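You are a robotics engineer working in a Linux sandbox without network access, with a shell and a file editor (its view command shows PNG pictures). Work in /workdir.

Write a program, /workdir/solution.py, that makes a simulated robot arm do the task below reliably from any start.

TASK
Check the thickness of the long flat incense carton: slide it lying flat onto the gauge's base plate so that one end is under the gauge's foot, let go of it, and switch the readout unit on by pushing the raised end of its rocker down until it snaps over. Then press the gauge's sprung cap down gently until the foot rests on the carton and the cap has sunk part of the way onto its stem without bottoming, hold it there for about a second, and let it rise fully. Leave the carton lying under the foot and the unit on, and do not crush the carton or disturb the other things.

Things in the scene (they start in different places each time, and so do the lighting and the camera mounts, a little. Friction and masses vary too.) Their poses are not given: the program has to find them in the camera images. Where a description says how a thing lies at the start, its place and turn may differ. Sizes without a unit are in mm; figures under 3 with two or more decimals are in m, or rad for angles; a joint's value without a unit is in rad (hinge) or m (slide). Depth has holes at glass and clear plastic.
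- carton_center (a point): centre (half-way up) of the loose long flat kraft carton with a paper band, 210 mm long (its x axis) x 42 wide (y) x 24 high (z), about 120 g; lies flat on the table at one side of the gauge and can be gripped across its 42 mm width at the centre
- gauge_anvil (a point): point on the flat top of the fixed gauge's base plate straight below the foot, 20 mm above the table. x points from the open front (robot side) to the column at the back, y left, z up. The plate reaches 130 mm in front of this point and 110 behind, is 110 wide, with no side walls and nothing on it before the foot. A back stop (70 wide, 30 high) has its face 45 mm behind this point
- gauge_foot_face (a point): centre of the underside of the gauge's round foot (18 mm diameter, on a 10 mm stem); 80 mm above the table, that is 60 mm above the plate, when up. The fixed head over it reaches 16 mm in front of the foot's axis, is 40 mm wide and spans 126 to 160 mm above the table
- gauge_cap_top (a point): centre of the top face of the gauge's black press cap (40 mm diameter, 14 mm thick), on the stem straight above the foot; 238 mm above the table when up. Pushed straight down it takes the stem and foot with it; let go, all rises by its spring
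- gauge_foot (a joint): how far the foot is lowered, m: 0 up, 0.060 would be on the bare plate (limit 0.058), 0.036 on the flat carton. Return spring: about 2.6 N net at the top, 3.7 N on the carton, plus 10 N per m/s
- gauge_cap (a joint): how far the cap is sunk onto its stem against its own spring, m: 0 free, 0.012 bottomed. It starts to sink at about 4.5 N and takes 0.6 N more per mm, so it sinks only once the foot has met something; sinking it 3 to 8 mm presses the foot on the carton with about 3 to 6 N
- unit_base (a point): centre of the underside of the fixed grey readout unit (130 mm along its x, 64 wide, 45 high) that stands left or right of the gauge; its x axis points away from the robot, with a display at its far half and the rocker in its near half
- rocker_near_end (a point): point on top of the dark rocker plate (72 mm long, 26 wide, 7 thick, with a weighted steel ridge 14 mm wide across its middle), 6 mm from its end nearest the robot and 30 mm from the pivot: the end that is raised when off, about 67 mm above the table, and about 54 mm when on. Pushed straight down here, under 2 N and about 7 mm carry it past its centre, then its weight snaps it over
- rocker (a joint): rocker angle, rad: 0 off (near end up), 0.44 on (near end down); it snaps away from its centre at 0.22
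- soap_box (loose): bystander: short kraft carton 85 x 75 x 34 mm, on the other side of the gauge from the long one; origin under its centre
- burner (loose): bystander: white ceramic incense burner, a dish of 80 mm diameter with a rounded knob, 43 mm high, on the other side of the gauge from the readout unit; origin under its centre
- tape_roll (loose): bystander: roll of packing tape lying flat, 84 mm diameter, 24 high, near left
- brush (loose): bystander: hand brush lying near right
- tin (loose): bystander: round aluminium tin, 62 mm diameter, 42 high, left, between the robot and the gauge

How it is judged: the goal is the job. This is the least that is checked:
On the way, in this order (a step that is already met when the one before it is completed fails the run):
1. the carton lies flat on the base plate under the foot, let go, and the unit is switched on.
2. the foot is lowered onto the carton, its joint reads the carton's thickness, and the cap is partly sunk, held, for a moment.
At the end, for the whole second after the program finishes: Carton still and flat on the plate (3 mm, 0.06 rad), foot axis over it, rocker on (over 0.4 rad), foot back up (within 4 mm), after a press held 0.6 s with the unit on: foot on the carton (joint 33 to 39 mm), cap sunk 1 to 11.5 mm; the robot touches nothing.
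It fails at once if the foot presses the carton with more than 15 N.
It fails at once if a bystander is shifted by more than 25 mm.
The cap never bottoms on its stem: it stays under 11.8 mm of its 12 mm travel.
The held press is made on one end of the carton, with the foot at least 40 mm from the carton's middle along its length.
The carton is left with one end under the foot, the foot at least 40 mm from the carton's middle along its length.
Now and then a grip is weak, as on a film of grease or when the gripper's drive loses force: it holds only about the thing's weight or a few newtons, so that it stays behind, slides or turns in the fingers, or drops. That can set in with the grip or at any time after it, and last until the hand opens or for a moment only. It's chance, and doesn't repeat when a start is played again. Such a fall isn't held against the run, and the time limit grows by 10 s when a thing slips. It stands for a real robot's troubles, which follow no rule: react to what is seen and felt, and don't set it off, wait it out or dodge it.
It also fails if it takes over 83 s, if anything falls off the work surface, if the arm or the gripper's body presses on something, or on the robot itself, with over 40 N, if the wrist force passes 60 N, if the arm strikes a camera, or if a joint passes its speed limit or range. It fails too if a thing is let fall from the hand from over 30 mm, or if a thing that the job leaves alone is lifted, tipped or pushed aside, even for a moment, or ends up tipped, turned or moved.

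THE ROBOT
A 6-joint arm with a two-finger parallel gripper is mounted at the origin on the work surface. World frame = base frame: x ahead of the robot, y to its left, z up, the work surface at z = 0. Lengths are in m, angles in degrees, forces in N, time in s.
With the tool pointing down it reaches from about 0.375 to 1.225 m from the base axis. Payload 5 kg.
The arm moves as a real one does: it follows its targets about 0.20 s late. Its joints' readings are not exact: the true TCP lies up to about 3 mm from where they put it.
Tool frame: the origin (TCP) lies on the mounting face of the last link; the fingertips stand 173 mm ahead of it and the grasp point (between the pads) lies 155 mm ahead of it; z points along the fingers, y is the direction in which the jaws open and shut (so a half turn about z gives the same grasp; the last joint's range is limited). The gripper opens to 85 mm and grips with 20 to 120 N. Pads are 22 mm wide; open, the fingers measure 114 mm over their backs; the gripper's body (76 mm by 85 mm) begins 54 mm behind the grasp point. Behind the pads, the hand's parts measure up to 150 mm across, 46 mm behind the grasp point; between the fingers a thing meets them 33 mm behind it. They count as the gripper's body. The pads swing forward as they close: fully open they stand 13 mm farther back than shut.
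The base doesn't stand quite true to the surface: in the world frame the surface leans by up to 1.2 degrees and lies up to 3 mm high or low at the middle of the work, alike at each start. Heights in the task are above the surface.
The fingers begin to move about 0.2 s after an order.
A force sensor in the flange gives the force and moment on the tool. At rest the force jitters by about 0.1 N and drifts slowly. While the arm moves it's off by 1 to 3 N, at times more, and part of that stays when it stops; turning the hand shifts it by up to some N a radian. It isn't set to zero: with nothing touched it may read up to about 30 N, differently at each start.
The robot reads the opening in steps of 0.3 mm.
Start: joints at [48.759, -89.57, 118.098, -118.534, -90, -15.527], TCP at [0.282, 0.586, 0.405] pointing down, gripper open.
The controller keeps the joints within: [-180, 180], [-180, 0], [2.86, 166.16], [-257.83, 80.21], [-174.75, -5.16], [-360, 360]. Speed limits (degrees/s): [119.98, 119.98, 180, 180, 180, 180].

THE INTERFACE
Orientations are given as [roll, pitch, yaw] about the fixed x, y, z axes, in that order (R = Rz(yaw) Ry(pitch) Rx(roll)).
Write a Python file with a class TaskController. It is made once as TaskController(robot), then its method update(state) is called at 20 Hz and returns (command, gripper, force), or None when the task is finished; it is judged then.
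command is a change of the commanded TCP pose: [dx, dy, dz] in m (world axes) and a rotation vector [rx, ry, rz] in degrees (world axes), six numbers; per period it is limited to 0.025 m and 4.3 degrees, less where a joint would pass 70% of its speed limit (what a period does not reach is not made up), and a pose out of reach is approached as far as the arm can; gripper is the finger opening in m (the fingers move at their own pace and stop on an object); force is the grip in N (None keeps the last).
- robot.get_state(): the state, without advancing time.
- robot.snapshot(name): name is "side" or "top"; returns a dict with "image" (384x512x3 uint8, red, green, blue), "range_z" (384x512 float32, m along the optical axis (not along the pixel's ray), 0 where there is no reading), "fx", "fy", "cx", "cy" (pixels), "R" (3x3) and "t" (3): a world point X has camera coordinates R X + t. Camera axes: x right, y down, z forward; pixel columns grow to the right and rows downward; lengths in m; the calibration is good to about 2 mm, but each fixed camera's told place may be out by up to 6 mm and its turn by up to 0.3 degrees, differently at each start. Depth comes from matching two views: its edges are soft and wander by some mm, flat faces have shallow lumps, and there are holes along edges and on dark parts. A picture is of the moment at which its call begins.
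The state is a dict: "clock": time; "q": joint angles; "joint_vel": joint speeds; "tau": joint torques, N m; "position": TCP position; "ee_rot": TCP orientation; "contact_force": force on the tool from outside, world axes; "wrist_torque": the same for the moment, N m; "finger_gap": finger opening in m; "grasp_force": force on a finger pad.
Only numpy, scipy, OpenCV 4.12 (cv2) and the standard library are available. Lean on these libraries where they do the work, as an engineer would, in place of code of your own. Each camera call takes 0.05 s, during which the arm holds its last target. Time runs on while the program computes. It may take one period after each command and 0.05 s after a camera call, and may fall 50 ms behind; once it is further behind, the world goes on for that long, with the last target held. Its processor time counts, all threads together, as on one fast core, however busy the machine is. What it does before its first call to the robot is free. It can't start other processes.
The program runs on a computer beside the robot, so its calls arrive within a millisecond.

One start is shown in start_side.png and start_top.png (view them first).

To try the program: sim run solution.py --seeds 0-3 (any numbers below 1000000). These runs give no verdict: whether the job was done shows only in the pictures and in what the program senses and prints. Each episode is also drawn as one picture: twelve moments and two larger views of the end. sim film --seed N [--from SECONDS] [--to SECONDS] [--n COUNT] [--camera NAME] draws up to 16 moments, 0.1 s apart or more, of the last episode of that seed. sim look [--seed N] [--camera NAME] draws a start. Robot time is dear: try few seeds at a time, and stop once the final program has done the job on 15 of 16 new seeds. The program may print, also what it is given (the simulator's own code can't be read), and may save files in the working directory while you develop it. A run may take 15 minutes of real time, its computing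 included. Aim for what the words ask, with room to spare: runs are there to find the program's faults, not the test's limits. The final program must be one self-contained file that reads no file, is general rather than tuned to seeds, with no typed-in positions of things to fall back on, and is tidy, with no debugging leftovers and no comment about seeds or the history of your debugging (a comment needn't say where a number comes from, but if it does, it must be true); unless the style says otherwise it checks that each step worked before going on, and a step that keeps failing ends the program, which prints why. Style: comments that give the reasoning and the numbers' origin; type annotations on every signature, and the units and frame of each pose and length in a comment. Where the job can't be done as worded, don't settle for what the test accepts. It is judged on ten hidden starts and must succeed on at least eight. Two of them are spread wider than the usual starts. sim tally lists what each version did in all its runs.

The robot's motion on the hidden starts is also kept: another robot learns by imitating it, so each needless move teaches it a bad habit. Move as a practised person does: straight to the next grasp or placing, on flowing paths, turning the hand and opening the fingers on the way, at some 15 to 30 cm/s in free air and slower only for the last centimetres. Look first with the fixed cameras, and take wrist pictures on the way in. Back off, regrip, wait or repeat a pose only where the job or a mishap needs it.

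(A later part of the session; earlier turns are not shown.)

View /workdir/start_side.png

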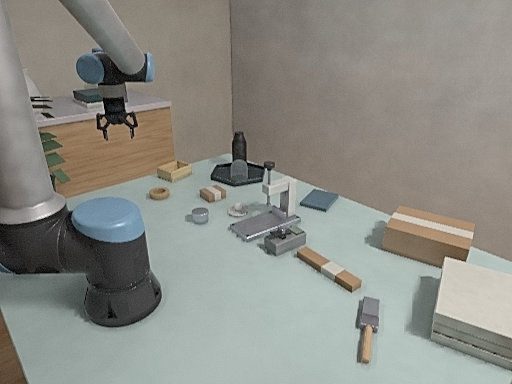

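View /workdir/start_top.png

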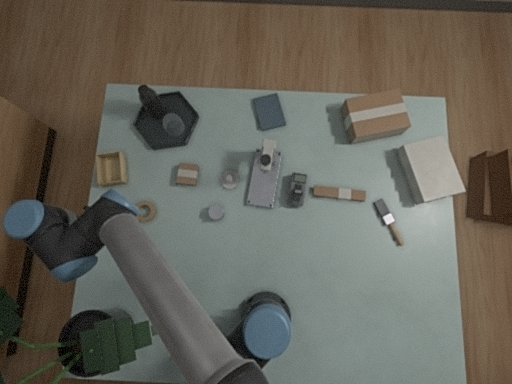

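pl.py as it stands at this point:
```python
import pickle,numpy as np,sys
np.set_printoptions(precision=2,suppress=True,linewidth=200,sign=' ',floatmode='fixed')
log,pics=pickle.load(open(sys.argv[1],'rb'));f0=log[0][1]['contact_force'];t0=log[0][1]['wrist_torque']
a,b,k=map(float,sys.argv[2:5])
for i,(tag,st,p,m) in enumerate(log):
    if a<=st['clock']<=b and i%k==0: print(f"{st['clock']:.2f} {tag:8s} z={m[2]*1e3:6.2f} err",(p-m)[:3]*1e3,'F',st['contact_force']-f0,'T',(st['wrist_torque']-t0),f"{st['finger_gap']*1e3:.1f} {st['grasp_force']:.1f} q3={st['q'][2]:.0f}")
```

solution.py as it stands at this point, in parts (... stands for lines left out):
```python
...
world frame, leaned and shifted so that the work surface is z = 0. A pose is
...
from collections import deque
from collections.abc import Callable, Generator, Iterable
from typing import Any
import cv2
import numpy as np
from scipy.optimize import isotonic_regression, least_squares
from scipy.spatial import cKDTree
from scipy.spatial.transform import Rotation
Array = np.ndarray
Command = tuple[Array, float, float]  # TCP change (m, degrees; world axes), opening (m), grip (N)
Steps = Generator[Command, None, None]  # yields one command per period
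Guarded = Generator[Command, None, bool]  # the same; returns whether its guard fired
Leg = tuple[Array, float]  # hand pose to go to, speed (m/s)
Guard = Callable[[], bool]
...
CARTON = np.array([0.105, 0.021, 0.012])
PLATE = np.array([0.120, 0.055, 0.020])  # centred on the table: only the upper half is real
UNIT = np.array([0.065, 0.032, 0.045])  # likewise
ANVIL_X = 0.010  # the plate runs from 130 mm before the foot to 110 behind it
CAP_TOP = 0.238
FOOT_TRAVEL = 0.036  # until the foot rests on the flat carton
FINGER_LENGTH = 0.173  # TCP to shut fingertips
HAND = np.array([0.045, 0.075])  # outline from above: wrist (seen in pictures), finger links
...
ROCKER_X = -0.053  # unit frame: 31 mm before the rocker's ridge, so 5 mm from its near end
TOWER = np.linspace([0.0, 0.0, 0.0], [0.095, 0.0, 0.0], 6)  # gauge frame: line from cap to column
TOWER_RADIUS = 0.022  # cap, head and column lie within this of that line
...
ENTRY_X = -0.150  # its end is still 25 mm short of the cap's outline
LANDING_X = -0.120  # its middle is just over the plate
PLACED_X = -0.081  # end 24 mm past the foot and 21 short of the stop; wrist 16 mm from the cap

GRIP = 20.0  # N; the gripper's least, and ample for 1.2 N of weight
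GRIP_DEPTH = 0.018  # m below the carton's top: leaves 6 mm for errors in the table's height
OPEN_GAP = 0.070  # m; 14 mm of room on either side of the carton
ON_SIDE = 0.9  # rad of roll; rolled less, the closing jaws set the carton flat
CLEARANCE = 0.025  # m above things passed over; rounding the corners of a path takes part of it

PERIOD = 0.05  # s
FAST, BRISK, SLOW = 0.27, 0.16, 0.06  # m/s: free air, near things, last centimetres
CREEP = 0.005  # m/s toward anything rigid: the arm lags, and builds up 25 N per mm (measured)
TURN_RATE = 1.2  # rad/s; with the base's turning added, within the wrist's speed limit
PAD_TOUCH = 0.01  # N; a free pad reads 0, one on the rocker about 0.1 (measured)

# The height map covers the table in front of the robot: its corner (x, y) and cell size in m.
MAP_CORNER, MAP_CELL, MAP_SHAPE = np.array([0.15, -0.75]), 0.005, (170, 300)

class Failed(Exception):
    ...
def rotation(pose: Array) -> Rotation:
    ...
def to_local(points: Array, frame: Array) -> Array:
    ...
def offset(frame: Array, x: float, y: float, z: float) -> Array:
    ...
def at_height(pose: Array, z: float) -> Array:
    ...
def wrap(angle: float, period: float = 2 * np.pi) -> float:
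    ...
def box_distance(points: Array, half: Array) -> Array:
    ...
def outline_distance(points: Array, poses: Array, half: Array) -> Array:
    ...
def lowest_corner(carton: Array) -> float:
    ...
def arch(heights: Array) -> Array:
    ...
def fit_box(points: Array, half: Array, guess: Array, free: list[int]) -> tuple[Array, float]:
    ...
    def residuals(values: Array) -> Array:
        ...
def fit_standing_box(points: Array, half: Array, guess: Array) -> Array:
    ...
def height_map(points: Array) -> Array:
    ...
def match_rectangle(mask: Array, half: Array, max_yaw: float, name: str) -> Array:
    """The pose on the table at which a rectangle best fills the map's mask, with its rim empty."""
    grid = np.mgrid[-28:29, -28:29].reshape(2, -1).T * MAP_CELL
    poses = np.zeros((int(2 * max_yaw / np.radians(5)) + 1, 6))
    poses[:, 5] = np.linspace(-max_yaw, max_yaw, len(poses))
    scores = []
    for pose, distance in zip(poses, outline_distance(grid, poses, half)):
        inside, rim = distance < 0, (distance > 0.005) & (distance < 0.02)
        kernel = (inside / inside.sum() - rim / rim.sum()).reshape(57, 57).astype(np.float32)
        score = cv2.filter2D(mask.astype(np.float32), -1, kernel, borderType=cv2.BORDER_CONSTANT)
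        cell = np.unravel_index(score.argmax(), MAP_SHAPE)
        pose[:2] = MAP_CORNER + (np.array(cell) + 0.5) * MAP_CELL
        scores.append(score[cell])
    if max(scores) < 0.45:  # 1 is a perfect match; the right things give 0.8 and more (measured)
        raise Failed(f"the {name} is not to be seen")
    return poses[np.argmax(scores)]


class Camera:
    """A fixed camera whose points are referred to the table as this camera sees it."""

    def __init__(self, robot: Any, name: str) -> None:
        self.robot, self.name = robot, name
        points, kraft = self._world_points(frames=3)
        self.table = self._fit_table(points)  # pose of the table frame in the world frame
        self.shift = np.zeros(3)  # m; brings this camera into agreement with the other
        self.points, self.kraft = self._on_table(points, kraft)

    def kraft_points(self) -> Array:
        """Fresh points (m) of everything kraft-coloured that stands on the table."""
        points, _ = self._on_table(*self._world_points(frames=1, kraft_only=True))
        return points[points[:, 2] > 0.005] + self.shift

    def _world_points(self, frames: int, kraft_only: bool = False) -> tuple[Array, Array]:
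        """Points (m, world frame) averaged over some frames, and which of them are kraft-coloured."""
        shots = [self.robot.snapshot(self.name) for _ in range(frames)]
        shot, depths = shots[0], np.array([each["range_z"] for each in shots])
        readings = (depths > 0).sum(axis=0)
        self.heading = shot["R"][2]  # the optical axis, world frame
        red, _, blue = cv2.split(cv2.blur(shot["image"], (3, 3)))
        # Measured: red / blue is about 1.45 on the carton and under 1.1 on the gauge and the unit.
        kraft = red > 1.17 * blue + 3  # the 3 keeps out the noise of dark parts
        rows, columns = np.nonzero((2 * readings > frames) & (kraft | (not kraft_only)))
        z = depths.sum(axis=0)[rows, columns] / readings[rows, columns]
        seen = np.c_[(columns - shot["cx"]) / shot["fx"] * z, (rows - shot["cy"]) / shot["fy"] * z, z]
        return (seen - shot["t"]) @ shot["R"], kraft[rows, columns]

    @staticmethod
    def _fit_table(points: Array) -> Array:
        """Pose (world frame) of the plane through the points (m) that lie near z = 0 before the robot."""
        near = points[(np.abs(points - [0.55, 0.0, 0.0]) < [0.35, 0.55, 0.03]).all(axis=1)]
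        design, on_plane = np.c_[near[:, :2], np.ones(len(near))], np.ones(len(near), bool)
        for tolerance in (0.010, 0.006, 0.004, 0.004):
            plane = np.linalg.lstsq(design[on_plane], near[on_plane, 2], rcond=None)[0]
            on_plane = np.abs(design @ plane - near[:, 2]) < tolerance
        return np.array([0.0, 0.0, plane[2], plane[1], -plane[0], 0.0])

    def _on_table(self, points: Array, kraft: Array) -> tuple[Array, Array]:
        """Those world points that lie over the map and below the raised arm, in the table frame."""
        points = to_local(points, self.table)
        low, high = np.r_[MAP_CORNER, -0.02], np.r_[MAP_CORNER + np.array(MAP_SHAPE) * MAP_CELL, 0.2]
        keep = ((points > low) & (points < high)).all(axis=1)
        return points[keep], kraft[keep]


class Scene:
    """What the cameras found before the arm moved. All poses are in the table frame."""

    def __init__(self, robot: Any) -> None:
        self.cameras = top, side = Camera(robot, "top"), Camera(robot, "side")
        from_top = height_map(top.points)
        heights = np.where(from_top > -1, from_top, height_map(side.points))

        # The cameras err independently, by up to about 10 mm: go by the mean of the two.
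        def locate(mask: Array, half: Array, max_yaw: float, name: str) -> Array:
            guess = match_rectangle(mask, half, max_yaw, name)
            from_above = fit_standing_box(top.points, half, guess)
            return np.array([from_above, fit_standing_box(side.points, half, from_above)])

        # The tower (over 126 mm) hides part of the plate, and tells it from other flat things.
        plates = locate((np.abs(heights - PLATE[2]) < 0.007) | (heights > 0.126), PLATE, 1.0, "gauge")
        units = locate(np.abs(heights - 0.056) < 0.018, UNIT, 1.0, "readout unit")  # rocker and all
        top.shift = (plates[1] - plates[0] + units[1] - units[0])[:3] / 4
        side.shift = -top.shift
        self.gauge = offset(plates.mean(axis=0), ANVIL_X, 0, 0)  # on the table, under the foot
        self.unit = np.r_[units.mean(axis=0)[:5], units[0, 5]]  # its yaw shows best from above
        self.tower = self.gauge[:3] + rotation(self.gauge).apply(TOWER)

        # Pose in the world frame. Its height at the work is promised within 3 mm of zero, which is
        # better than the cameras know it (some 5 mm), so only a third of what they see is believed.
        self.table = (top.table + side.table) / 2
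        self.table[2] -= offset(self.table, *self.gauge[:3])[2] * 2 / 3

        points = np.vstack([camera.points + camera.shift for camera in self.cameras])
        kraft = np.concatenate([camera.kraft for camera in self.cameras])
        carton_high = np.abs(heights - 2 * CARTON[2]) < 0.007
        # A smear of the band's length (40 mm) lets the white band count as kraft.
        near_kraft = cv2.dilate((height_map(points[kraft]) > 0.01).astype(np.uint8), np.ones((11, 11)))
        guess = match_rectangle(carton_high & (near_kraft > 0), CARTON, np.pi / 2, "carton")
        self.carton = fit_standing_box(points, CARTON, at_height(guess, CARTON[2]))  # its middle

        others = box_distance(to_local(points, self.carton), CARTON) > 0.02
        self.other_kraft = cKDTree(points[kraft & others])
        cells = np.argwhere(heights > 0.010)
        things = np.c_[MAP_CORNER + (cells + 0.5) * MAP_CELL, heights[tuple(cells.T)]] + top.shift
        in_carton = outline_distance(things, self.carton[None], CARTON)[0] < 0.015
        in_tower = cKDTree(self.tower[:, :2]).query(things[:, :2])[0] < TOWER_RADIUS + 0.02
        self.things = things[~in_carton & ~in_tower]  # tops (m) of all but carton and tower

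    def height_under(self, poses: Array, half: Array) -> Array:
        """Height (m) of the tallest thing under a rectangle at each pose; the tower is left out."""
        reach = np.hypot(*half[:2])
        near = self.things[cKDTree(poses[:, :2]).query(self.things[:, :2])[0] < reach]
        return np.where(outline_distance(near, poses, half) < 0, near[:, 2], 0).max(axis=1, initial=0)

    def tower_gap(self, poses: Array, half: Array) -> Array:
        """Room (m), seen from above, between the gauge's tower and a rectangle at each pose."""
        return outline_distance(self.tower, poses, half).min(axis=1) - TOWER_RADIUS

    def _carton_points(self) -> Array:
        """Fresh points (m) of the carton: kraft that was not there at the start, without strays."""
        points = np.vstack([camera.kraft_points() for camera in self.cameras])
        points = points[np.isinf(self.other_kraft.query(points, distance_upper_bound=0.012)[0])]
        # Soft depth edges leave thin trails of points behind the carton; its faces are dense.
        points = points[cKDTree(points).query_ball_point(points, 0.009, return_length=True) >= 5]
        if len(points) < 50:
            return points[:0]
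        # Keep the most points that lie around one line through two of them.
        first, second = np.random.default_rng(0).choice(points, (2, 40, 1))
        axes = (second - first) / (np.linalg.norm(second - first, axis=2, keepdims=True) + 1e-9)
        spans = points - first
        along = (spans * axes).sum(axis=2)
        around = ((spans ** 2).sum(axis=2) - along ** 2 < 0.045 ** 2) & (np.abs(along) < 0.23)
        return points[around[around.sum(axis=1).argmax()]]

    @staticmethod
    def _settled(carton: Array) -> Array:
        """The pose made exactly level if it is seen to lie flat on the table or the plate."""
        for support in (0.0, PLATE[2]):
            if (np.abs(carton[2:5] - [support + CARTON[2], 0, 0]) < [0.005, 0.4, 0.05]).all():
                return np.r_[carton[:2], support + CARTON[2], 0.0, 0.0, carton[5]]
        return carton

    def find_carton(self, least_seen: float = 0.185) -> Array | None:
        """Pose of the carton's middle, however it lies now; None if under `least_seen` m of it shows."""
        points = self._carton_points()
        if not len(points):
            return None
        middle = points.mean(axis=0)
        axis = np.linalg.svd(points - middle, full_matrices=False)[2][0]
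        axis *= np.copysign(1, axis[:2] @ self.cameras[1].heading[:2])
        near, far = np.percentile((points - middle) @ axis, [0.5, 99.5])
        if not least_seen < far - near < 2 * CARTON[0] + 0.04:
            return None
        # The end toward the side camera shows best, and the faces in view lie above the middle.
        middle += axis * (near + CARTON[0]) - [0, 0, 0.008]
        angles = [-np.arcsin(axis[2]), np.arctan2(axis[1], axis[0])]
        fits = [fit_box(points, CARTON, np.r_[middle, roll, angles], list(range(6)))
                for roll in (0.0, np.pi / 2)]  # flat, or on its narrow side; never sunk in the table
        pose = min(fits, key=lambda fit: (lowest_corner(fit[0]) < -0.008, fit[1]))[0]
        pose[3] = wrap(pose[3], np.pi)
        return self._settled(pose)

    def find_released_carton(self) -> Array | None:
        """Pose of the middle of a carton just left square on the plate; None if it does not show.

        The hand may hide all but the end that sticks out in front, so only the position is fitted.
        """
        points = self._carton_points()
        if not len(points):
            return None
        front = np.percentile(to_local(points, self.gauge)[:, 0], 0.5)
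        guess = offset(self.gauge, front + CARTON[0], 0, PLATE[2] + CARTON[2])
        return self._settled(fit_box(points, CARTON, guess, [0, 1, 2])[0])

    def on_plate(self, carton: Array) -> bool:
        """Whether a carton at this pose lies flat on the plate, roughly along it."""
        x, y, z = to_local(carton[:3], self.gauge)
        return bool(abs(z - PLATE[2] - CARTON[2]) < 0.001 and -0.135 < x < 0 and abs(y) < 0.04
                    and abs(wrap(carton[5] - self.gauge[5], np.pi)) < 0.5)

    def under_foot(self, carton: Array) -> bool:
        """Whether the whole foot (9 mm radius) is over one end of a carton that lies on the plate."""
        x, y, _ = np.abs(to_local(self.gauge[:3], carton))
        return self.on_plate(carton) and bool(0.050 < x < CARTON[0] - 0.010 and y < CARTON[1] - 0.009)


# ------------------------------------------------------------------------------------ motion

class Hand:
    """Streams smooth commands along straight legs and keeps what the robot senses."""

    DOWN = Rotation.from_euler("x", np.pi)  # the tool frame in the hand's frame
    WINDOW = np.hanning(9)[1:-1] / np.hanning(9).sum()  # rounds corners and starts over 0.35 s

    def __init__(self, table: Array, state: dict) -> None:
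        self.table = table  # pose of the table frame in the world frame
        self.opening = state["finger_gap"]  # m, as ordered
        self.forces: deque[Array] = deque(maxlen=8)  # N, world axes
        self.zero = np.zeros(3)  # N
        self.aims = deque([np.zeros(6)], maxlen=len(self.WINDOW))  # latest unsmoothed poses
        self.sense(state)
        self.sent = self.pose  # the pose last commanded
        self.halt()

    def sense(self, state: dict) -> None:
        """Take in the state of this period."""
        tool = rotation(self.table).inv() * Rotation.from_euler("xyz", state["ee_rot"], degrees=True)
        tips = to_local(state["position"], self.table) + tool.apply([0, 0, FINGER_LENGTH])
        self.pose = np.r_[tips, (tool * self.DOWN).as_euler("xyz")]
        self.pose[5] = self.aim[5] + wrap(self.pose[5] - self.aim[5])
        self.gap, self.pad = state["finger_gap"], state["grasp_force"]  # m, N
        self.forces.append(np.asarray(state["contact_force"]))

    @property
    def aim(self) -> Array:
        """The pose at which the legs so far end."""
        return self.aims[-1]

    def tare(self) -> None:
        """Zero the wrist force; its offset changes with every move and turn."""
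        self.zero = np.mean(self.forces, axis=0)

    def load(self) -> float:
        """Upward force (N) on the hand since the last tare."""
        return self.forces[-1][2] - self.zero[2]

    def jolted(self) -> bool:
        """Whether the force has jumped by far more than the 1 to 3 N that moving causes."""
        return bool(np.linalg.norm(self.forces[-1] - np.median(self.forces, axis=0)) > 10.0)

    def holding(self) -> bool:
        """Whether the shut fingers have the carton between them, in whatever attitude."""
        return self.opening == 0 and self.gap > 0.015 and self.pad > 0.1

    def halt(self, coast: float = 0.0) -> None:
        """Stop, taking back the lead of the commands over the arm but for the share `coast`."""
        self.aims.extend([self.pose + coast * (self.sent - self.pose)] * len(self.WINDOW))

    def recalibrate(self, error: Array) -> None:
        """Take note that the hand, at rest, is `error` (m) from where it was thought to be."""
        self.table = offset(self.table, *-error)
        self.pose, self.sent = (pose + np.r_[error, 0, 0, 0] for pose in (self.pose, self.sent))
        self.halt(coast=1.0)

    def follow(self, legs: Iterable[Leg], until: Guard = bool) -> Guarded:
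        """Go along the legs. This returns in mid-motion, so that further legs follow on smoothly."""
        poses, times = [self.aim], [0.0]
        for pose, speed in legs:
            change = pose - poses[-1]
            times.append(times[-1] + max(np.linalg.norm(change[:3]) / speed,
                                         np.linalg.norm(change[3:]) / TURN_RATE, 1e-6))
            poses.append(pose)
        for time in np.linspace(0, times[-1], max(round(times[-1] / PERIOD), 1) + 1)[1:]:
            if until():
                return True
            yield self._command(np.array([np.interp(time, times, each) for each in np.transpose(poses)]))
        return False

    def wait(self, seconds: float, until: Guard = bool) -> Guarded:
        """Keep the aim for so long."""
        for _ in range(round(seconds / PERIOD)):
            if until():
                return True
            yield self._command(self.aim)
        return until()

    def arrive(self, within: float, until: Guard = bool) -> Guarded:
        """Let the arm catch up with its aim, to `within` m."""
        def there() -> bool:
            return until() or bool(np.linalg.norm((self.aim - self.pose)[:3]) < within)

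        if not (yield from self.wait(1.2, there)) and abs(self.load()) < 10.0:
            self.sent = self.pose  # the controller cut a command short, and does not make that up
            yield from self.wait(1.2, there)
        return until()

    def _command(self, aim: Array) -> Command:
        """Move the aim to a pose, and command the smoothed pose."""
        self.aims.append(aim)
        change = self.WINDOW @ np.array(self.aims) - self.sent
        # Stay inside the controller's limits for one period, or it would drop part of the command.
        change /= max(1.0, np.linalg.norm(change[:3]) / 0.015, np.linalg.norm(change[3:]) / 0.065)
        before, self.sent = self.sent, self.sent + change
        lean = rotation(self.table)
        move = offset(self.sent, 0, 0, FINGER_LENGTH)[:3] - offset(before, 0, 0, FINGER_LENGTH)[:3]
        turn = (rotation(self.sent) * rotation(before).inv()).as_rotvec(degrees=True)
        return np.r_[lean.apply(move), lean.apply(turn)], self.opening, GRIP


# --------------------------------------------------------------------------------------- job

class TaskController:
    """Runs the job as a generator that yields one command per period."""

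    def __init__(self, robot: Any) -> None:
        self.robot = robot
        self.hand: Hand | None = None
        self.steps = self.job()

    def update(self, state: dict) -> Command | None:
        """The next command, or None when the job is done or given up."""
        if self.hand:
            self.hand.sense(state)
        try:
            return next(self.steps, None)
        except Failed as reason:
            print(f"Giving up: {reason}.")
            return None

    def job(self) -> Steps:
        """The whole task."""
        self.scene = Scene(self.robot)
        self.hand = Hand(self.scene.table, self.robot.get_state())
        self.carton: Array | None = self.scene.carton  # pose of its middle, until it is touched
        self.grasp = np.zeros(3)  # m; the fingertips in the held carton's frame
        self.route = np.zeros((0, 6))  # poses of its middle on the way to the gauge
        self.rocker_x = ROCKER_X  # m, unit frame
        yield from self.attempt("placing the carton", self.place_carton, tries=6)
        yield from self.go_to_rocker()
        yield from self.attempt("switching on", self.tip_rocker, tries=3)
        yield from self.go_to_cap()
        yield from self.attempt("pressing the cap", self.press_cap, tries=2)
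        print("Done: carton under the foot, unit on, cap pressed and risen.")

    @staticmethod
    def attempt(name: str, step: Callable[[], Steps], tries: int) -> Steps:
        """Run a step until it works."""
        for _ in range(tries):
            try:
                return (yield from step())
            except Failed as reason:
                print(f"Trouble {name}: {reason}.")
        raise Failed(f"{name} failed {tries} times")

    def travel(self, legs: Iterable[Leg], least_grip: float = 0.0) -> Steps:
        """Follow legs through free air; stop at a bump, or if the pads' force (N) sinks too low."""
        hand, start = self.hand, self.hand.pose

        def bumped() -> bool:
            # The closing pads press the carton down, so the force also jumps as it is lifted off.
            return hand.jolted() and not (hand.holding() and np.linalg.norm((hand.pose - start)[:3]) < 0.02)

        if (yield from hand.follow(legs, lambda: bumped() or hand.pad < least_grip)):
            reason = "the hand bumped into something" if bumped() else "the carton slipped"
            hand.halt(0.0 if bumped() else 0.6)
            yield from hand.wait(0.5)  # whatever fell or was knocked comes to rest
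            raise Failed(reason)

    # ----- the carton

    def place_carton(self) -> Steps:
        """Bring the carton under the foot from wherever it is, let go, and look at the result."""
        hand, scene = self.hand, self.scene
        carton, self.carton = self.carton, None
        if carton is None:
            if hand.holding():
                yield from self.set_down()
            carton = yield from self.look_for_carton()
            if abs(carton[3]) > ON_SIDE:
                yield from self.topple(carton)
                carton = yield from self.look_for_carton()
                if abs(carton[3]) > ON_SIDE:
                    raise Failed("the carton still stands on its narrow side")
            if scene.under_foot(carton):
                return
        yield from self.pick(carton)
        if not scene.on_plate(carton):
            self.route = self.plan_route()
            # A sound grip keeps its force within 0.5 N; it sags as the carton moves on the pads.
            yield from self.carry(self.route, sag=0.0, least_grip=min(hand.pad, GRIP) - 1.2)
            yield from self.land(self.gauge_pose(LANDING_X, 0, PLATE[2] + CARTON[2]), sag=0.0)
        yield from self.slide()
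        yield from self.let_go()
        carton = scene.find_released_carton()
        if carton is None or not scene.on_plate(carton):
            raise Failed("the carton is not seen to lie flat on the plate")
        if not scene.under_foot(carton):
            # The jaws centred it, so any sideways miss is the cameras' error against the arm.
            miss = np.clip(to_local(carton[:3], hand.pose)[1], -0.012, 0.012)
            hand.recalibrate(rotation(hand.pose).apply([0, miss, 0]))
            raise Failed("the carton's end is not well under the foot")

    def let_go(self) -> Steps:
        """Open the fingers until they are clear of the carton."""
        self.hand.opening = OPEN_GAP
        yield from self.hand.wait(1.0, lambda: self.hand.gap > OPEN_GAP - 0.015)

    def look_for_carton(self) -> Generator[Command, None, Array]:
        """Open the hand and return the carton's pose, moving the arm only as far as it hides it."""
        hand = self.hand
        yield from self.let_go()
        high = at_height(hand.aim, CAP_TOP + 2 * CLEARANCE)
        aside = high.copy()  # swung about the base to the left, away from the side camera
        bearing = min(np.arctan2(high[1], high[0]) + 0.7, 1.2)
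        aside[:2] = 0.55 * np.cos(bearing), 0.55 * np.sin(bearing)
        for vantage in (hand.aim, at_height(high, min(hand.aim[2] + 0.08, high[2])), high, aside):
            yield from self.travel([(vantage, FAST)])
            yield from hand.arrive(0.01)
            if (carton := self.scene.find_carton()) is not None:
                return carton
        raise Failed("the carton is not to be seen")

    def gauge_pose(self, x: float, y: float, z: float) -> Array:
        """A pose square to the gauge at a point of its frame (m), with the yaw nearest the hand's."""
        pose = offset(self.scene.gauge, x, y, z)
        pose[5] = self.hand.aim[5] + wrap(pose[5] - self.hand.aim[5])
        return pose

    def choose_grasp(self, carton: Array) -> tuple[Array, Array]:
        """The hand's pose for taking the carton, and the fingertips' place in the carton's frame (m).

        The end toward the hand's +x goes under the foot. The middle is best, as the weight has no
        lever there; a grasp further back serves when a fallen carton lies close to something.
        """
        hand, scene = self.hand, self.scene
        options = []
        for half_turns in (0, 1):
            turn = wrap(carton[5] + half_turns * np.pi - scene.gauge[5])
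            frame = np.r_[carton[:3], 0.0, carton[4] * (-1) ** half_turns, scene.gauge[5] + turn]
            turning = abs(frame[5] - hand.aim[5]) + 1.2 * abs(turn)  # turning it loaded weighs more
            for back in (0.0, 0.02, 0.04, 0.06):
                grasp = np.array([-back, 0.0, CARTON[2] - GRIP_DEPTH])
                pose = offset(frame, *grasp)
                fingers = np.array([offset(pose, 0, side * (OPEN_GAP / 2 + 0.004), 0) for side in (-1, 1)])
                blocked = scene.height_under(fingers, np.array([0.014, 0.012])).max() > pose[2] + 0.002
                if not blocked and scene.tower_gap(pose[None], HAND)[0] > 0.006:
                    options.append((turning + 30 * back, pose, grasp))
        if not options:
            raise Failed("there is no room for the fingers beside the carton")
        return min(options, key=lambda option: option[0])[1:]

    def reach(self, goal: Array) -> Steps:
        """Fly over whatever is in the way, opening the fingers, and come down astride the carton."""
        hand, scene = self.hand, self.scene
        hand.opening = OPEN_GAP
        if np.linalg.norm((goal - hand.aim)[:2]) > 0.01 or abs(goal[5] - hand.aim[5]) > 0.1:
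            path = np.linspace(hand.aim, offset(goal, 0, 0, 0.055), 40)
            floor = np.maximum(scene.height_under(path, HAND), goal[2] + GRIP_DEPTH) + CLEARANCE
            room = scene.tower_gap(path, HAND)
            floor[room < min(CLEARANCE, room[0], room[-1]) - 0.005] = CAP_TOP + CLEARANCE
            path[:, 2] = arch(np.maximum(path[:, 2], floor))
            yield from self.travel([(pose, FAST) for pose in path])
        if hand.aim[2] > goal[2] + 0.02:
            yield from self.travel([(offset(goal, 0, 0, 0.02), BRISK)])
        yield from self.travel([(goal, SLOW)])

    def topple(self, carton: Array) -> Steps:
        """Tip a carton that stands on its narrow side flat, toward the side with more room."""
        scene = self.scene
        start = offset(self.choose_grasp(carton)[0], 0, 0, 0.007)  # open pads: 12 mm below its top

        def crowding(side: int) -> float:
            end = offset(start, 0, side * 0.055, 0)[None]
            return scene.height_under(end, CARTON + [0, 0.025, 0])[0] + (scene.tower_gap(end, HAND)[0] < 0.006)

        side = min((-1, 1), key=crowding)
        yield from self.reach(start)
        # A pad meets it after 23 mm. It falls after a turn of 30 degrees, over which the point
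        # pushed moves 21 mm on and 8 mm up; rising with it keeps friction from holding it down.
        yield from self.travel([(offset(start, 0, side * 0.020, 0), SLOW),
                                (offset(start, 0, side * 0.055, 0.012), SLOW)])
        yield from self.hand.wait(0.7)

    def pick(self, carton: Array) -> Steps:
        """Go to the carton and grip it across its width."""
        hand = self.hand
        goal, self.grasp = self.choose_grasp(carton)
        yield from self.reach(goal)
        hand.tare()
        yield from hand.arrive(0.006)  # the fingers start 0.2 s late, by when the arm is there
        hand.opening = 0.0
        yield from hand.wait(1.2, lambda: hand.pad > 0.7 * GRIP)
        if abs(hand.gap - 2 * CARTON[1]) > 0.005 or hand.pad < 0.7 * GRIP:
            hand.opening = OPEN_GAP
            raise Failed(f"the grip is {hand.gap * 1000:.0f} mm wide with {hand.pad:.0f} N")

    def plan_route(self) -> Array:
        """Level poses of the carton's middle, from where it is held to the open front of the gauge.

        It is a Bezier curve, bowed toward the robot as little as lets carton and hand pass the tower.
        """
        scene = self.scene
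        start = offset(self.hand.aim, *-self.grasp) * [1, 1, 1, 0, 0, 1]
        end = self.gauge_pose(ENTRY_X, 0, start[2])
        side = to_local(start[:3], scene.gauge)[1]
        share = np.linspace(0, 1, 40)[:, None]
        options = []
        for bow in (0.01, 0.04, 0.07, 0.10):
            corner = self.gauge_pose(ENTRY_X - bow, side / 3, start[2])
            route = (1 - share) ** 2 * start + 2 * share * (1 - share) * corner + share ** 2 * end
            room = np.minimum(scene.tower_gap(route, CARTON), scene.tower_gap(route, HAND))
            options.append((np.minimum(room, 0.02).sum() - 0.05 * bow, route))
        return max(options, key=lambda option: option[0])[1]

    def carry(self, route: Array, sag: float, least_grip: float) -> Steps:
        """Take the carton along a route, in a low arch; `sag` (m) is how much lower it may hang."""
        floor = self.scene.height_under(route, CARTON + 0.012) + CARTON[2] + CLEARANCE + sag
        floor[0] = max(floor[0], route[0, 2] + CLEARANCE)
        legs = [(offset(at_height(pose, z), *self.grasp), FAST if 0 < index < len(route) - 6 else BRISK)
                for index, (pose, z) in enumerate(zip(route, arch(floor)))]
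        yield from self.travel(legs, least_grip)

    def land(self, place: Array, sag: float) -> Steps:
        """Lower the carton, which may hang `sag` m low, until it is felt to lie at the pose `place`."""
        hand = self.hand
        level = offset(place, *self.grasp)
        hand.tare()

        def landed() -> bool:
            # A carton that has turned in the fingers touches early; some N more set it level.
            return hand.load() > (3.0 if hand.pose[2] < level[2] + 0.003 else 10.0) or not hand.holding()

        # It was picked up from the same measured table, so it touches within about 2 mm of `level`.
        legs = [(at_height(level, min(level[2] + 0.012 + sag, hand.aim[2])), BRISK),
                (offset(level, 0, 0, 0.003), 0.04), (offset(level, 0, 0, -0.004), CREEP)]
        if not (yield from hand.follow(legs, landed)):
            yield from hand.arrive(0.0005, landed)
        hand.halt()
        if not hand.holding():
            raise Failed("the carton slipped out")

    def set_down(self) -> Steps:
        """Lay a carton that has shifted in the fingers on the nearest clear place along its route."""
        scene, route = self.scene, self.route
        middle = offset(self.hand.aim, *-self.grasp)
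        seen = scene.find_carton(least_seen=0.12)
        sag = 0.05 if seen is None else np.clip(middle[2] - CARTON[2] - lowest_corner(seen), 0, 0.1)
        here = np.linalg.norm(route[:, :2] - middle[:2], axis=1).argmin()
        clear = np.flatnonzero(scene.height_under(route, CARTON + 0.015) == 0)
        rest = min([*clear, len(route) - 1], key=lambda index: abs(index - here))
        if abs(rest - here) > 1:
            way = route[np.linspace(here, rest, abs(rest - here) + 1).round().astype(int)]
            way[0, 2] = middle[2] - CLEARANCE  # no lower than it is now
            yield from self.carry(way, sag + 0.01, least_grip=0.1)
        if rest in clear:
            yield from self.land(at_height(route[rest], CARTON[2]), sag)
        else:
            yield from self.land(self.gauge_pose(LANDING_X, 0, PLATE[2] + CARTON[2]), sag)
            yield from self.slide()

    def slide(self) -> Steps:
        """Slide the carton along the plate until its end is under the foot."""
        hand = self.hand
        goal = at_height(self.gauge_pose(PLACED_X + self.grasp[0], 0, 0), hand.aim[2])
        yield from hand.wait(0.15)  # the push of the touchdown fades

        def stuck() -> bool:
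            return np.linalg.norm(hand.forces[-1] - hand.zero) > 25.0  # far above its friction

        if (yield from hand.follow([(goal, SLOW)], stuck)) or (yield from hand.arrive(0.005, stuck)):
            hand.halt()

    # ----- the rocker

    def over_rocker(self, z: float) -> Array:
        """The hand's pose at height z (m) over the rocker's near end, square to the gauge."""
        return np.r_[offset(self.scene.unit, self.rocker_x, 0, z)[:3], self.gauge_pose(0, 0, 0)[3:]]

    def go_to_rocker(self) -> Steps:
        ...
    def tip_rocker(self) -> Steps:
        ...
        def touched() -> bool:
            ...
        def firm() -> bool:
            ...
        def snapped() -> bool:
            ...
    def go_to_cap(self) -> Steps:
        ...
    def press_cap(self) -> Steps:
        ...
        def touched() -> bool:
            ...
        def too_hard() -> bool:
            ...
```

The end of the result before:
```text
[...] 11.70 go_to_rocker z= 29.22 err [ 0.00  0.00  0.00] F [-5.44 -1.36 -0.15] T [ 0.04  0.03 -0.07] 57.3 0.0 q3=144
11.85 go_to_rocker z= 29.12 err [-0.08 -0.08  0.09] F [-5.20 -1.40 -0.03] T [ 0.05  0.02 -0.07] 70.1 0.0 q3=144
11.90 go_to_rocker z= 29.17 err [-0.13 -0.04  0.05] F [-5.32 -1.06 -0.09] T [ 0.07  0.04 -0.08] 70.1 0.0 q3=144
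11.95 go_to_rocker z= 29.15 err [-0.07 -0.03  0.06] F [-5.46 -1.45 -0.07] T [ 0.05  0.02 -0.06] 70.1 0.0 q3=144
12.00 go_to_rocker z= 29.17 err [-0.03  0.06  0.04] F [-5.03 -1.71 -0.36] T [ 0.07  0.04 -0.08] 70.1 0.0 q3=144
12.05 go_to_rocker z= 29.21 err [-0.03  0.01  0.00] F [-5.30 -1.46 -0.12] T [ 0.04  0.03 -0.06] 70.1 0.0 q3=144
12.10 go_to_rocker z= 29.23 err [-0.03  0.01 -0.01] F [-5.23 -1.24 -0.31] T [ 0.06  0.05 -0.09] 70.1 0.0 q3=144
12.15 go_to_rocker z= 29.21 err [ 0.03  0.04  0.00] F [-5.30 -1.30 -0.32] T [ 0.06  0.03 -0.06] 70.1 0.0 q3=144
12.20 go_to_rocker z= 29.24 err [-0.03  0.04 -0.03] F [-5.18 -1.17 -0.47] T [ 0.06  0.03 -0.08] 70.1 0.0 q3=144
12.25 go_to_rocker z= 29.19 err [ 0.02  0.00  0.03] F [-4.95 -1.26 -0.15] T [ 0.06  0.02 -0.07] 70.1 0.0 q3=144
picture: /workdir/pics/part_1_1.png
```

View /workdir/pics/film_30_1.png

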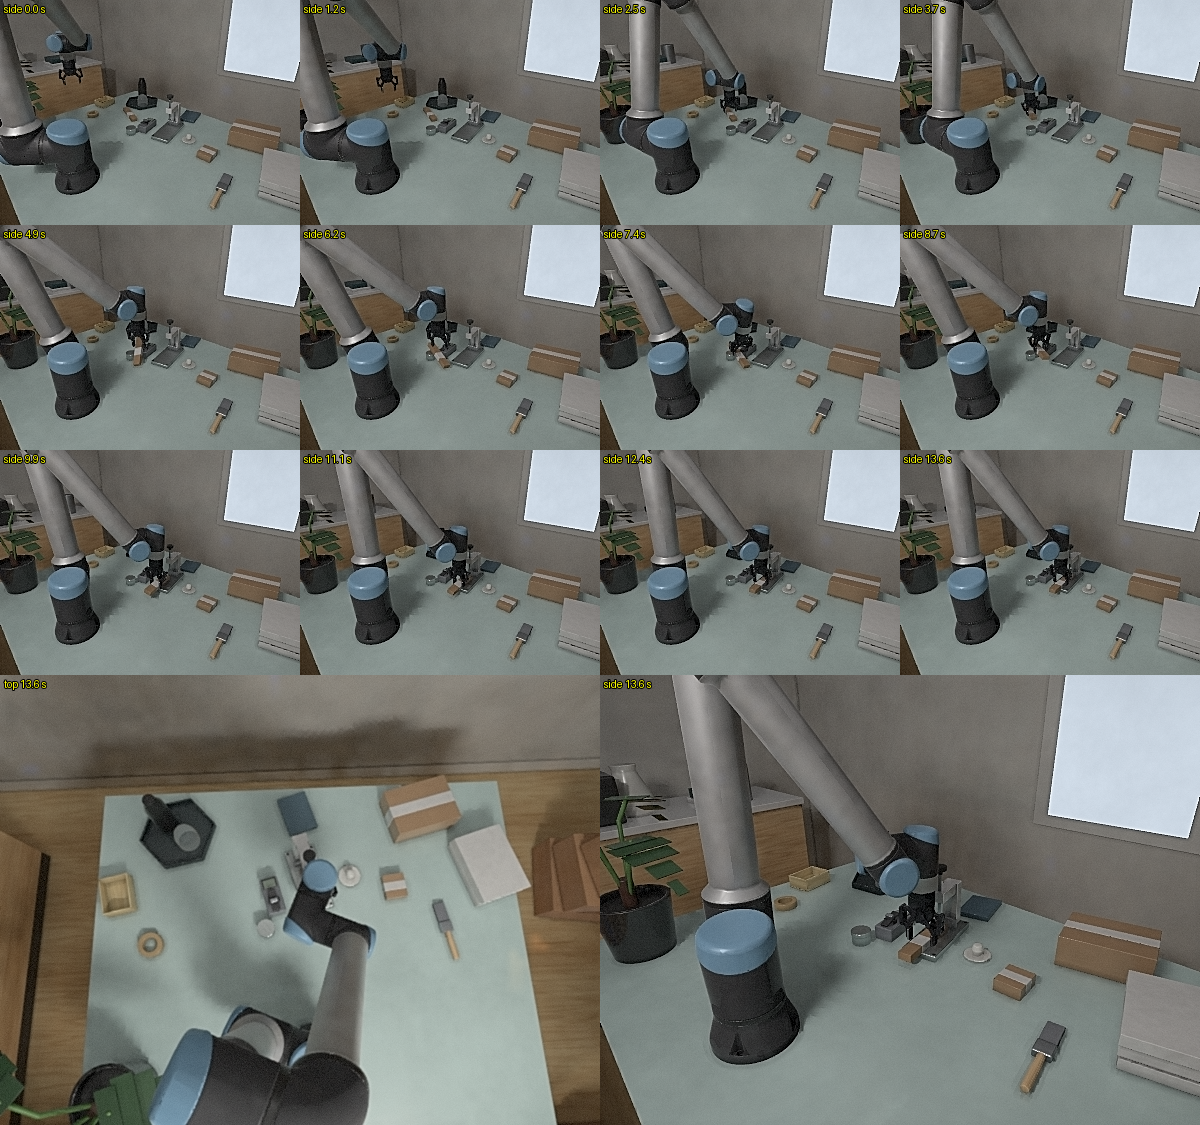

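```bash
cd /workdir; python3 - <<'E'
s=open('solution.py').read()
def rep(a,b):
    global s
    assert s.count(a)==1,(s.count(a),a)
    s=s.replace(a,b)
def between(a,b,new):
    global s
    i=s.index(a);j=s.index(b,i);s=s[:i]+new+s[j:]
between("    def place_carton(","        yield from self.let_go()\n        carton = scene.find_released",'''    def place_carton(self) -> Steps:
        """Bring the carton under the foot from wherever it is, let go, and look at the result."""
        hand, scene = self.hand, self.scene
        carton, self.carton = self.carton, None
        if carton is None:
            if hand.holding():
                yield from self.set_down()
            carton = yield from self.look_for_carton()
            if on_side(carton):
                yield from self.lay_flat(carton)
                carton = yield from self.look_for_carton()
                if on_side(carton):
                    raise Failed("the carton still stands on its narrow side")
            if scene.under_foot(carton):
                return
        yield from self.bring_to_plate(carton)
        yield from self.slide(PLACED_X, 0.0)
''')
rep('''    def let_go(self)''','''    def bring_to_plate(self, carton: Array) -> Steps:
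        """Grip the carton at this pose and, unless it lies there already, lay it on the plate."""
        yield from self.pick(carton)
        if not self.scene.on_plate(carton):
            self.route = self.plan_route()
            sag = 0.005 if carton[3:5].any() else 0.0  # m; unless it lay flat, its height is unsure
            # A sound grip keeps its force within 0.5 N; it sags as the carton moves on the pads.
            yield from self.carry(self.route, sag, least_grip=min(self.hand.pad, GRIP) - 1.2)
            yield from self.land(self.gauge_pose(LANDING_X, 0, PLATE[2] + CARTON[2]), sag)

    def let_go(self)''')
rep('''lambda: self.hand.gap > OPEN_GAP - 0.015)
''','''lambda: self.hand.gap > OPEN_GAP - 0.015)
        self.hand.forget_forces()  # the end of the contact is no bump
''')
rep('''    def load(self)''','''    def forget_forces(self) -> None:
        """Keep only the latest wrist force."""
        self.forces.extend([self.forces[-1]] * len(self.forces))

    def load(self)''')
rep("ON_SIDE = 0.9  # rad of roll; rolled less, the closing jaws set the carton flat\n","")
rep("def arch(",'''def on_side(carton: Array) -> bool:
    """Whether a carton at this pose has fallen on its narrow side, too far for the jaws to right it."""
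    return bool(abs(carton[3]) > 0.9)


def arch(''')
rep('''        lever there; a grasp further back serves when a fallen carton lies close to something.
        """
        hand, scene = self.hand, self.scene
''','''        lever there; a grasp further back serves when a fallen carton lies close to something.
        A carton on its narrow side is described as a flat one with the same underside.
        """
        hand, scene = self.hand, self.scene
        taller = CARTON[1] - CARTON[2] if on_side(carton) else 0.0  # m, by half
''')
rep("frame = np.r_[carton[:3], 0.0,","frame = np.r_[carton[:3] - [0, 0, taller], 0.0,")
rep("CARTON[2] - GRIP_DEPTH])","CARTON[2] + 2 * taller - GRIP_DEPTH])")
rep("(0.0, 0.02, 0.04, 0.06)","(0.0, 0.02, 0.04, 0.06, 0.08)")
rep("> pose[2] + 0.002","> pose[2] + 0.004")
between("    def topple(","    def pick(","")
rep("        if abs(hand.gap - 2 * CARTON[1]) > 0.005 or","        width = 2 * CARTON[2 if on_side(carton) else 1]\n        if abs(hand.gap - width) > 0.006 or")
rep("(offset(level, 0, 0, 0.003), 0.04)","(offset(level, 0, 0, 0.003 + min(sag, 0.005)), 0.04)")
rep("            yield from self.slide()\n","            yield from self.slide(PLACED_X, 0.0)\n")
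between("    def slide(","        def stuck(",'''    def slide(self, x: float, y: float) -> Steps:
        """Slide the carton, bearing lightly on the plate, until its middle is at (x, y) (m, gauge frame)."""
        hand = self.hand
        yield from hand.wait(0.2)  # the push of the touchdown fades
        height = hand.aim[2] + max(hand.load() - 8.0, 0.0) / STIFFNESS  # ease a push of over 8 N
        legs = [(at_height(hand.aim, height), SLOW), (self.gauge_pose(x + self.grasp[0], y, height), SLOW)]

''')
rep("hand.follow([(goal, SLOW)], stuck)","hand.follow(legs, stuck)")
rep("CREEP = 0.005  # m/s toward anything rigid: the arm lags, and builds up 25 N per mm (measured)","STIFFNESS = 25e3  # N/m of the arm against anything rigid (measured)\nCREEP = 0.005  # m/s toward anything rigid: the lag then overshoots by under 1 mm, some 20 N")
rep('''    # ----- the rocker
''','''    def lay_flat(self, carton: Array) -> Steps:
        """Stand a carton that fell on its narrow side on the plate, where there is room, and tip it over."""
        hand = self.hand
        yield from self.bring_to_plate(carton)
        yield from self.slide(-0.100, -0.028)  # tipping takes its middle 33 mm to the left
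        yield from self.let_go()
        # The right pad, which stands 8 mm higher when open, meets it after 23 mm. The point pushed
        # swings about the far lower edge, at first rising at 45 degrees; so does the pad, lest its
        # friction hold the carton down. After 34 mm the carton is well past its balance at 30 degrees.
        start = hand.aim
        push = [(0.021, -0.005), (0.035, 0.008), (0.057, 0.013)]  # m: left, up
        yield from self.travel([(offset(start, 0, left, up), 0.04) for left, up in push])
        yield from hand.wait(0.6)

    # ----- the rocker
''')
rep('''        yield from self.go_to_rocker()
''','''        yield from self.attempt("going to the rocker", self.go_to_rocker, tries=2)
''')
rep('''        yield from self.go_to_cap()
''','''        yield from self.attempt("going to the cap", self.go_to_cap, tries=2)
''')
open('solution.py','w').write(s)
E
(cat solution.py wrap.py drop.py; echo "DROP={'2502':.31,'1626':.19,'13762':.2,'5858':.19}") > dev.py; for s in 5 6 1; do sim run dev.py --seeds $s | grep -v '^1 run' ; done
```

```text
seed 5: ran (26.32 s, 0.23 s of it while the program computed)
  peaks (forces smoothed over 0.04 s; joint_speed as a share of its limit): {'wrist_N': 16.28, 'joint_speed': 0.3}
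  printed:
    Trouble placing the carton: the carton slipped.
      4.08 look [-69.383 340.261  12.      0.      0.     -1.271]
      7.33 look [-70.725 341.514  12.      0.      0.     -1.261]
    DROP 8.825
    Trouble placing the carton: the carton slipped.
      10.22 look [-94.346 246.264  12.      0.      0.      1.377]
      16.07 look [-78.361  -3.135  32.      0.      0.      0.   ]
    Done: carton under the foot, unit on, cap pressed and risen.
    log 2502 gauge [ 0.555 -0.012 -0.137] unit [-0.048 -0.145] carton [ 0.537  0.337 -1.43 ]
    reach@0.0 pick@2.6 carry@3.4 land@4.1 let_go@6.9 look_for_carton@7.3 reach@7.3 pick@7.5 carry@8.1 let_go@9.6 look_for_carton@10.2 reach@10.2 pick@11.1 carry@11.8 land@13.4 slide@14.6 let_go@15.8 go_to_rocker@16.1 tip_rocker@17.2 go_to_cap@18.7 press_cap@20.2
    tip_rocker touch 69.4 last 61.8 low 60.6 padmax 0.28 Fmax 0.9
    press_cap touch 238.1 last 235.3 low 197.6 padmax 3.61 Fmax 7.6
seed 5 drawn, picture: /workdir/pics/film_33_5.png
seed 6: ran (30.35 s, 0.3 s of it while the program computed)
  peaks (forces smoothed over 0.04 s; joint_speed as a share of its limit): {'wrist_N': 14.53, 'joint_speed': 0.31}
  printed:
    DROP 6.15
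    Trouble placing the carton: the carton slipped.
      7.55 look [-131.578  -68.744   20.969   -1.488    0.01    -0.136]
      16.10 look [-101.577   -2.103   21.987    1.511   -0.      -0.02 ]
    Trouble placing the carton: the carton still stands on its narrow side.
      16.25 look [-99.496  -3.359  22.764   1.376  -0.008  -0.02 ]
    Trouble placing the carton: the grip is 42 mm wide with 19 N.
      18.20 look [-99.463  -4.001  32.      0.      0.     -0.009]
      19.95 look [-81.01   -3.226  32.      0.      0.      0.   ]
    Done: carton under the foot, unit on, cap pressed and risen.
    log 5858 gauge [ 0.544  0.066 -0.088] unit [-0.019 -0.142] carton [ 0.493 -0.235  0.06 ]
    reach@0.0 pick@4.3 carry@5.1 let_go@6.9 look_for_carton@7.5 reach@7.5 pick@8.3 carry@9.2 land@10.0 slide@12.3 let_go@13.4 lay_flat@13.8 look_for_carton@16.1 reach@16.2 pick@17.1 let_go@17.8 look_for_carton@18.1 reach@18.2 pick@18.4 slide@18.8 let_go@19.6 go_to_rocker@19.9 tip_rocker@21.1 go_to_cap@22.8 press_cap@24.1
    tip_rocker touch 67.8 last 60.3 low 59.0 padmax 0.25 Fmax 1.3
    press_cap touch 236.8 last 236.5 low 196.2 padmax 3.71 Fmax 7.9
seed 6 drawn, picture: /workdir/pics/film_34_6.png
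seed 1: ran (24.12 s, 0.12 s of it while the program computed)
  peaks (forces smoothed over 0.04 s; joint_speed as a share of its limit): {'wrist_N': 20.39, 'joint_speed': 0.47}
  printed:
    DROP 4.525
    Trouble placing the carton: the carton slipped.
      5.92 look [-140.195  133.044   44.248    0.246   -0.272    1.102]
      12.68 look [-82.219   4.279  32.      0.      0.      0.   ]
    Trouble going to the cap: the hand bumped into something.
    Done: carton under the foot, unit on, cap pressed and risen.
    log 1626 gauge [ 0.594 -0.005  0.249] unit [-0.036  0.14 ] carton [0.564 0.353 1.222]
    reach@0.0 pick@2.5 carry@3.3 let_go@5.3 look_for_carton@5.9 reach@5.9 pick@7.4 carry@8.1 land@9.4 slide@11.2 let_go@12.4 go_to_rocker@12.7 tip_rocker@13.8 go_to_cap@16.1 press_cap@18.0
    tip_rocker touch 57.5 last 57.5 low 57.1 padmax 2.15 Fmax 4.1
    press_cap touch 239.7 last 240.0 low 199.2 padmax 3.52 Fmax 7.2
seed 1 drawn, picture: /workdir/pics/film_35_1.png
```

```bash
cd /workdir; python3 pl.py logs/2502.pkl 3.3 4.6 1 | cut -c1-130;python3 pl.py logs/2502.pkl 4.6 7.4 4 | cut -c1-130; python3 - <<'E'
s=open('solution.py').read()
def rep(a,b):
    global s
    assert s.count(a)==1,(s.count(a),a)
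    s=s.replace(a,b)
def between(a,b,new):
    global s
    i=s.index(a);j=s.index(b,i);s=s[:i]+new+s[j:]
between("    def forget_forces(","    def load(","")
rep("        self.hand.forget_forces()  # the end of the contact is no bump\n","")
between("    def jolted(","    def holding(",'''    def jolted(self) -> bool:
        """Whether the force has jumped by far more than moving causes (1 to 3 N), and not back to zero."""
        before = np.array([np.median(self.forces, axis=0), self.zero])
        return bool(np.linalg.norm(self.forces[-1] - before, axis=1).min() > 10.0)

''')
rep("        self.zero = np.zeros(3)  # N\n","        self.zero = np.asarray(state[\"contact_force\"])  # N; the reading with nothing touched\n")
rep('''  # flat, or on its narrow side; never sunk in the table
        pose = min(fits, key=lambda fit: (lowest_corner(fit[0]) < -0.008, fit[1]))[0]''','''  # flat, or on its narrow side
        pose = min(fits, key=lambda fit: (self._sunk(fit[0]), fit[1]))[0]''')
rep('''    @staticmethod
    def _settled(''','''    def _sunk(self, carton: Array) -> bool:
        """Whether a carton at this pose would be deep in the table or the plate."""
        over_plate = box_distance(to_local(carton[:3], self.gauge)[:2] + [ANVIL_X, 0], PLATE[:2]) < 0
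        underside = lowest_corner(carton * [1, 1, 1, 1, 0, 1])  # below its middle
        return bool(lowest_corner(carton) < -0.008 or (over_plate and underside < PLATE[2] - 0.008))

    @staticmethod
    def _settled(''')
open('solution.py','w').write(s)
E
```

```text
3.33 pick     z=  6.06 err [-0.04  0.02 -0.06] F [ 1.08 -1.97  4.77] T [-0.07 -0.30 -0.04] 41.8 2.6 q3=130
3.38 carry    z=  6.16 err [-0.16 -0.08  0.13] F [-2.44 -1.88  3.71] T [-0.12  0.41 -0.08] 41.5 20.6 q3=130
3.42 carry    z=  6.17 err [-0.21 -0.03  1.43] F [-2.57 -1.73  3.88] T [-0.10  0.46 -0.09] 41.5 20.6 q3=130
3.48 carry    z=  6.17 err [-0.19 -0.03  4.45] F [-1.93 -1.58  2.28] T [ 0.00  0.25 -0.07] 41.5 20.5 q3=130
3.52 carry    z=  6.25 err [-0.28 -0.25  9.28] F [-1.56 -1.27 -1.45] T [ 0.01  0.13 -0.08] 41.5 20.4 q3=130
3.58 carry    z=  6.67 err [-0.04 -0.12  5.32] F [-1.34 -1.61 -1.32] T [-0.01  0.13 -0.07] 41.8 8.5 q3=130
3.62 carry    z=  8.04 err [ 0.05 -0.07  3.94] F [-2.04 -1.70 -1.77] T [ 0.00  0.07 -0.08] 41.8 6.6 q3=130
3.67 carry    z= 10.04 err [-0.01 -0.07  1.94] F [-1.67 -0.90 -0.55] T [ 0.00  0.16 -0.07] 41.8 6.1 q3=130
3.73 carry    z= 11.10 err [-0.14 -0.05  0.88] F [-1.05 -1.36 -0.34] T [ 0.02  0.13 -0.05] 41.8 5.8 q3=130
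3.77 carry    z= 11.58 err [-0.14 -0.05  0.40] F [-1.33 -1.84 -1.07] T [ 0.02  0.08 -0.06] 41.8 5.6 q3=130
3.83 carry    z= 11.77 err [-0.08 -0.06  0.21] F [-1.53 -1.82 -1.07] T [ 0.02  0.06 -0.07] 41.8 5.6 q3=130
3.88 carry    z= 11.82 err [-0.06 -0.03  0.16] F [-1.35 -1.94 -0.95] T [ 0.01  0.08 -0.08] 41.8 5.5 q3=130
3.92 carry    z= 11.93 err [-0.07 -0.01  0.06] F [-1.74 -1.89 -0.91] T [-0.00  0.09 -0.07] 41.8 5.5 q3=130
3.98 carry    z= 11.92 err [-0.04 -0.01  0.07] F [-1.45 -1.85 -0.83] T [-0.00  0.08 -0.06] 41.8 5.5 q3=130
4.03 carry    z= 11.93 err [-0.03  0.00  0.05] F [-1.55 -1.96 -0.76] T [-0.00  0.08 -0.07] 41.8 5.5 q3=130
4.08 land     z= 11.97 err [-0.05 -0.00  0.08] F [-1.59 -1.75 -0.57] T [ 0.00  0.10 -0.08] 41.8 5.5 q3=130
4.22 land     z= 11.91 err [-0.02  0.03  0.39] F [-1.68 -1.94 -0.56] T [-0.01  0.10 -0.07] 41.8 6.2 q3=130
4.28 land     z= 11.97 err [-0.02  0.09  0.71] F [-1.61 -1.69 -1.01] T [ 0.00  0.08 -0.06] 41.8 6.3 q3=130
4.33 land     z= 12.01 err [ 0.05  0.09  1.08] F [-1.49 -1.88 -0.80] T [ 0.01  0.09 -0.07] 41.8 6.2 q3=130
4.38 land     z= 12.08 err [ 0.07  0.10  1.28] F [-1.56 -2.14 -0.86] T [-0.03  0.11 -0.07] 41.8 6.2 q3=130
4.42 land     z= 12.26 err [ 0.08  0.14  1.15] F [-1.01 -2.00 -0.61] T [-0.02  0.13 -0.06] 41.8 6.2 q3=130
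4.47 land     z= 12.51 err [ 0.10  0.09  0.74] F [-1.73 -1.17 -0.56] T [-0.01  0.16 -0.07] 41.8 6.2 q3=130
4.53 land     z= 12.78 err [ 0.07  0.07  0.22] F [-1.83 -1.85 -0.18] T [-0.02  0.13 -0.07] 41.8 6.2 q3=130
4.58 land     z= 13.02 err [ 0.02  0.03 -0.26] F [-1.47 -1.75 -0.27] T [-0.02  0.15 -0.07] 41.8 6.2 q3=130
4.62 land     z= 13.05 err [ 0.06  0.02 -0.54] F [-1.25 -1.66 -0.52] T [-0.03  0.14 -0.06] 41.8 6.2 q3=130
4.83 land     z= 12.65 err [-0.05 -0.02 -1.14] F [-1.99 -1.63  0.55] T [-0.04  0.27 -0.05] 41.8 6.5 q3=130
5.03 land     z= 11.71 err [-0.05  0.01 -1.21] F [-2.04 -1.24  0.94] T [-0.01  0.28 -0.08] 41.8 6.9 q3=130
5.22 land     z= 10.71 err [-0.05  0.01 -1.20] F [-2.05 -1.38  1.39] T [-0.02  0.28 -0.08] 41.8 7.2 q3=130
5.42 land     z=  9.72 err [-0.02 -0.02 -1.22] F [-1.89 -1.60  0.87] T [-0.00  0.23 -0.07] 41.8 6.3 q3=130
5.62 land     z=  8.67 err [-0.02  0.00 -1.17] F [-1.50 -1.96  0.52] T [-0.04  0.21 -0.05] 41.8 6.2 q3=130
5.83 land     z=  7.70 err [-0.02  0.00 -1.19] F [-1.57 -2.09  1.23] T [-0.04  0.23 -0.05] 41.8 6.2 q3=130
6.03 land     z=  6.68 err [-0.03  0.00 -1.17] F [-1.90 -1.48  0.98] T [-0.01  0.27 -0.08] 41.8 6.2 q3=130
6.22 land     z=  5.70 err [-0.04  0.02 -1.19] F [-1.76 -1.78  0.92] T [-0.04  0.24 -0.08] 41.8 6.2 q3=130
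6.42 land     z=  4.67 err [-0.03  0.01 -1.17] F [-1.60 -1.32  0.77] T [-0.00  0.24 -0.09] 41.8 6.2 q3=130
6.62 land     z=  3.67 err [-0.03  0.03 -1.16] F [-1.40 -1.36  0.96] T [-0.02  0.23 -0.09] 41.8 6.2 q3=130
6.83 land     z=  2.71 err [-0.02  0.02 -0.70] F [-1.56 -1.79  0.82] T [-0.04  0.21 -0.08] 41.8 6.2 q3=130
7.03 let_go   z=  2.13 err [ 0.02  0.06  0.23] F [-1.56 -1.75  0.70] T [-0.01  0.21 -0.10] 41.8 6.2 q3=130
7.22 let_go   z=  2.25 err [ 0.02  0.03  0.11] F [-1.21 -1.72  0.11] T [-0.01  0.12 -0.08] 54.9 0.0 q3=130
```

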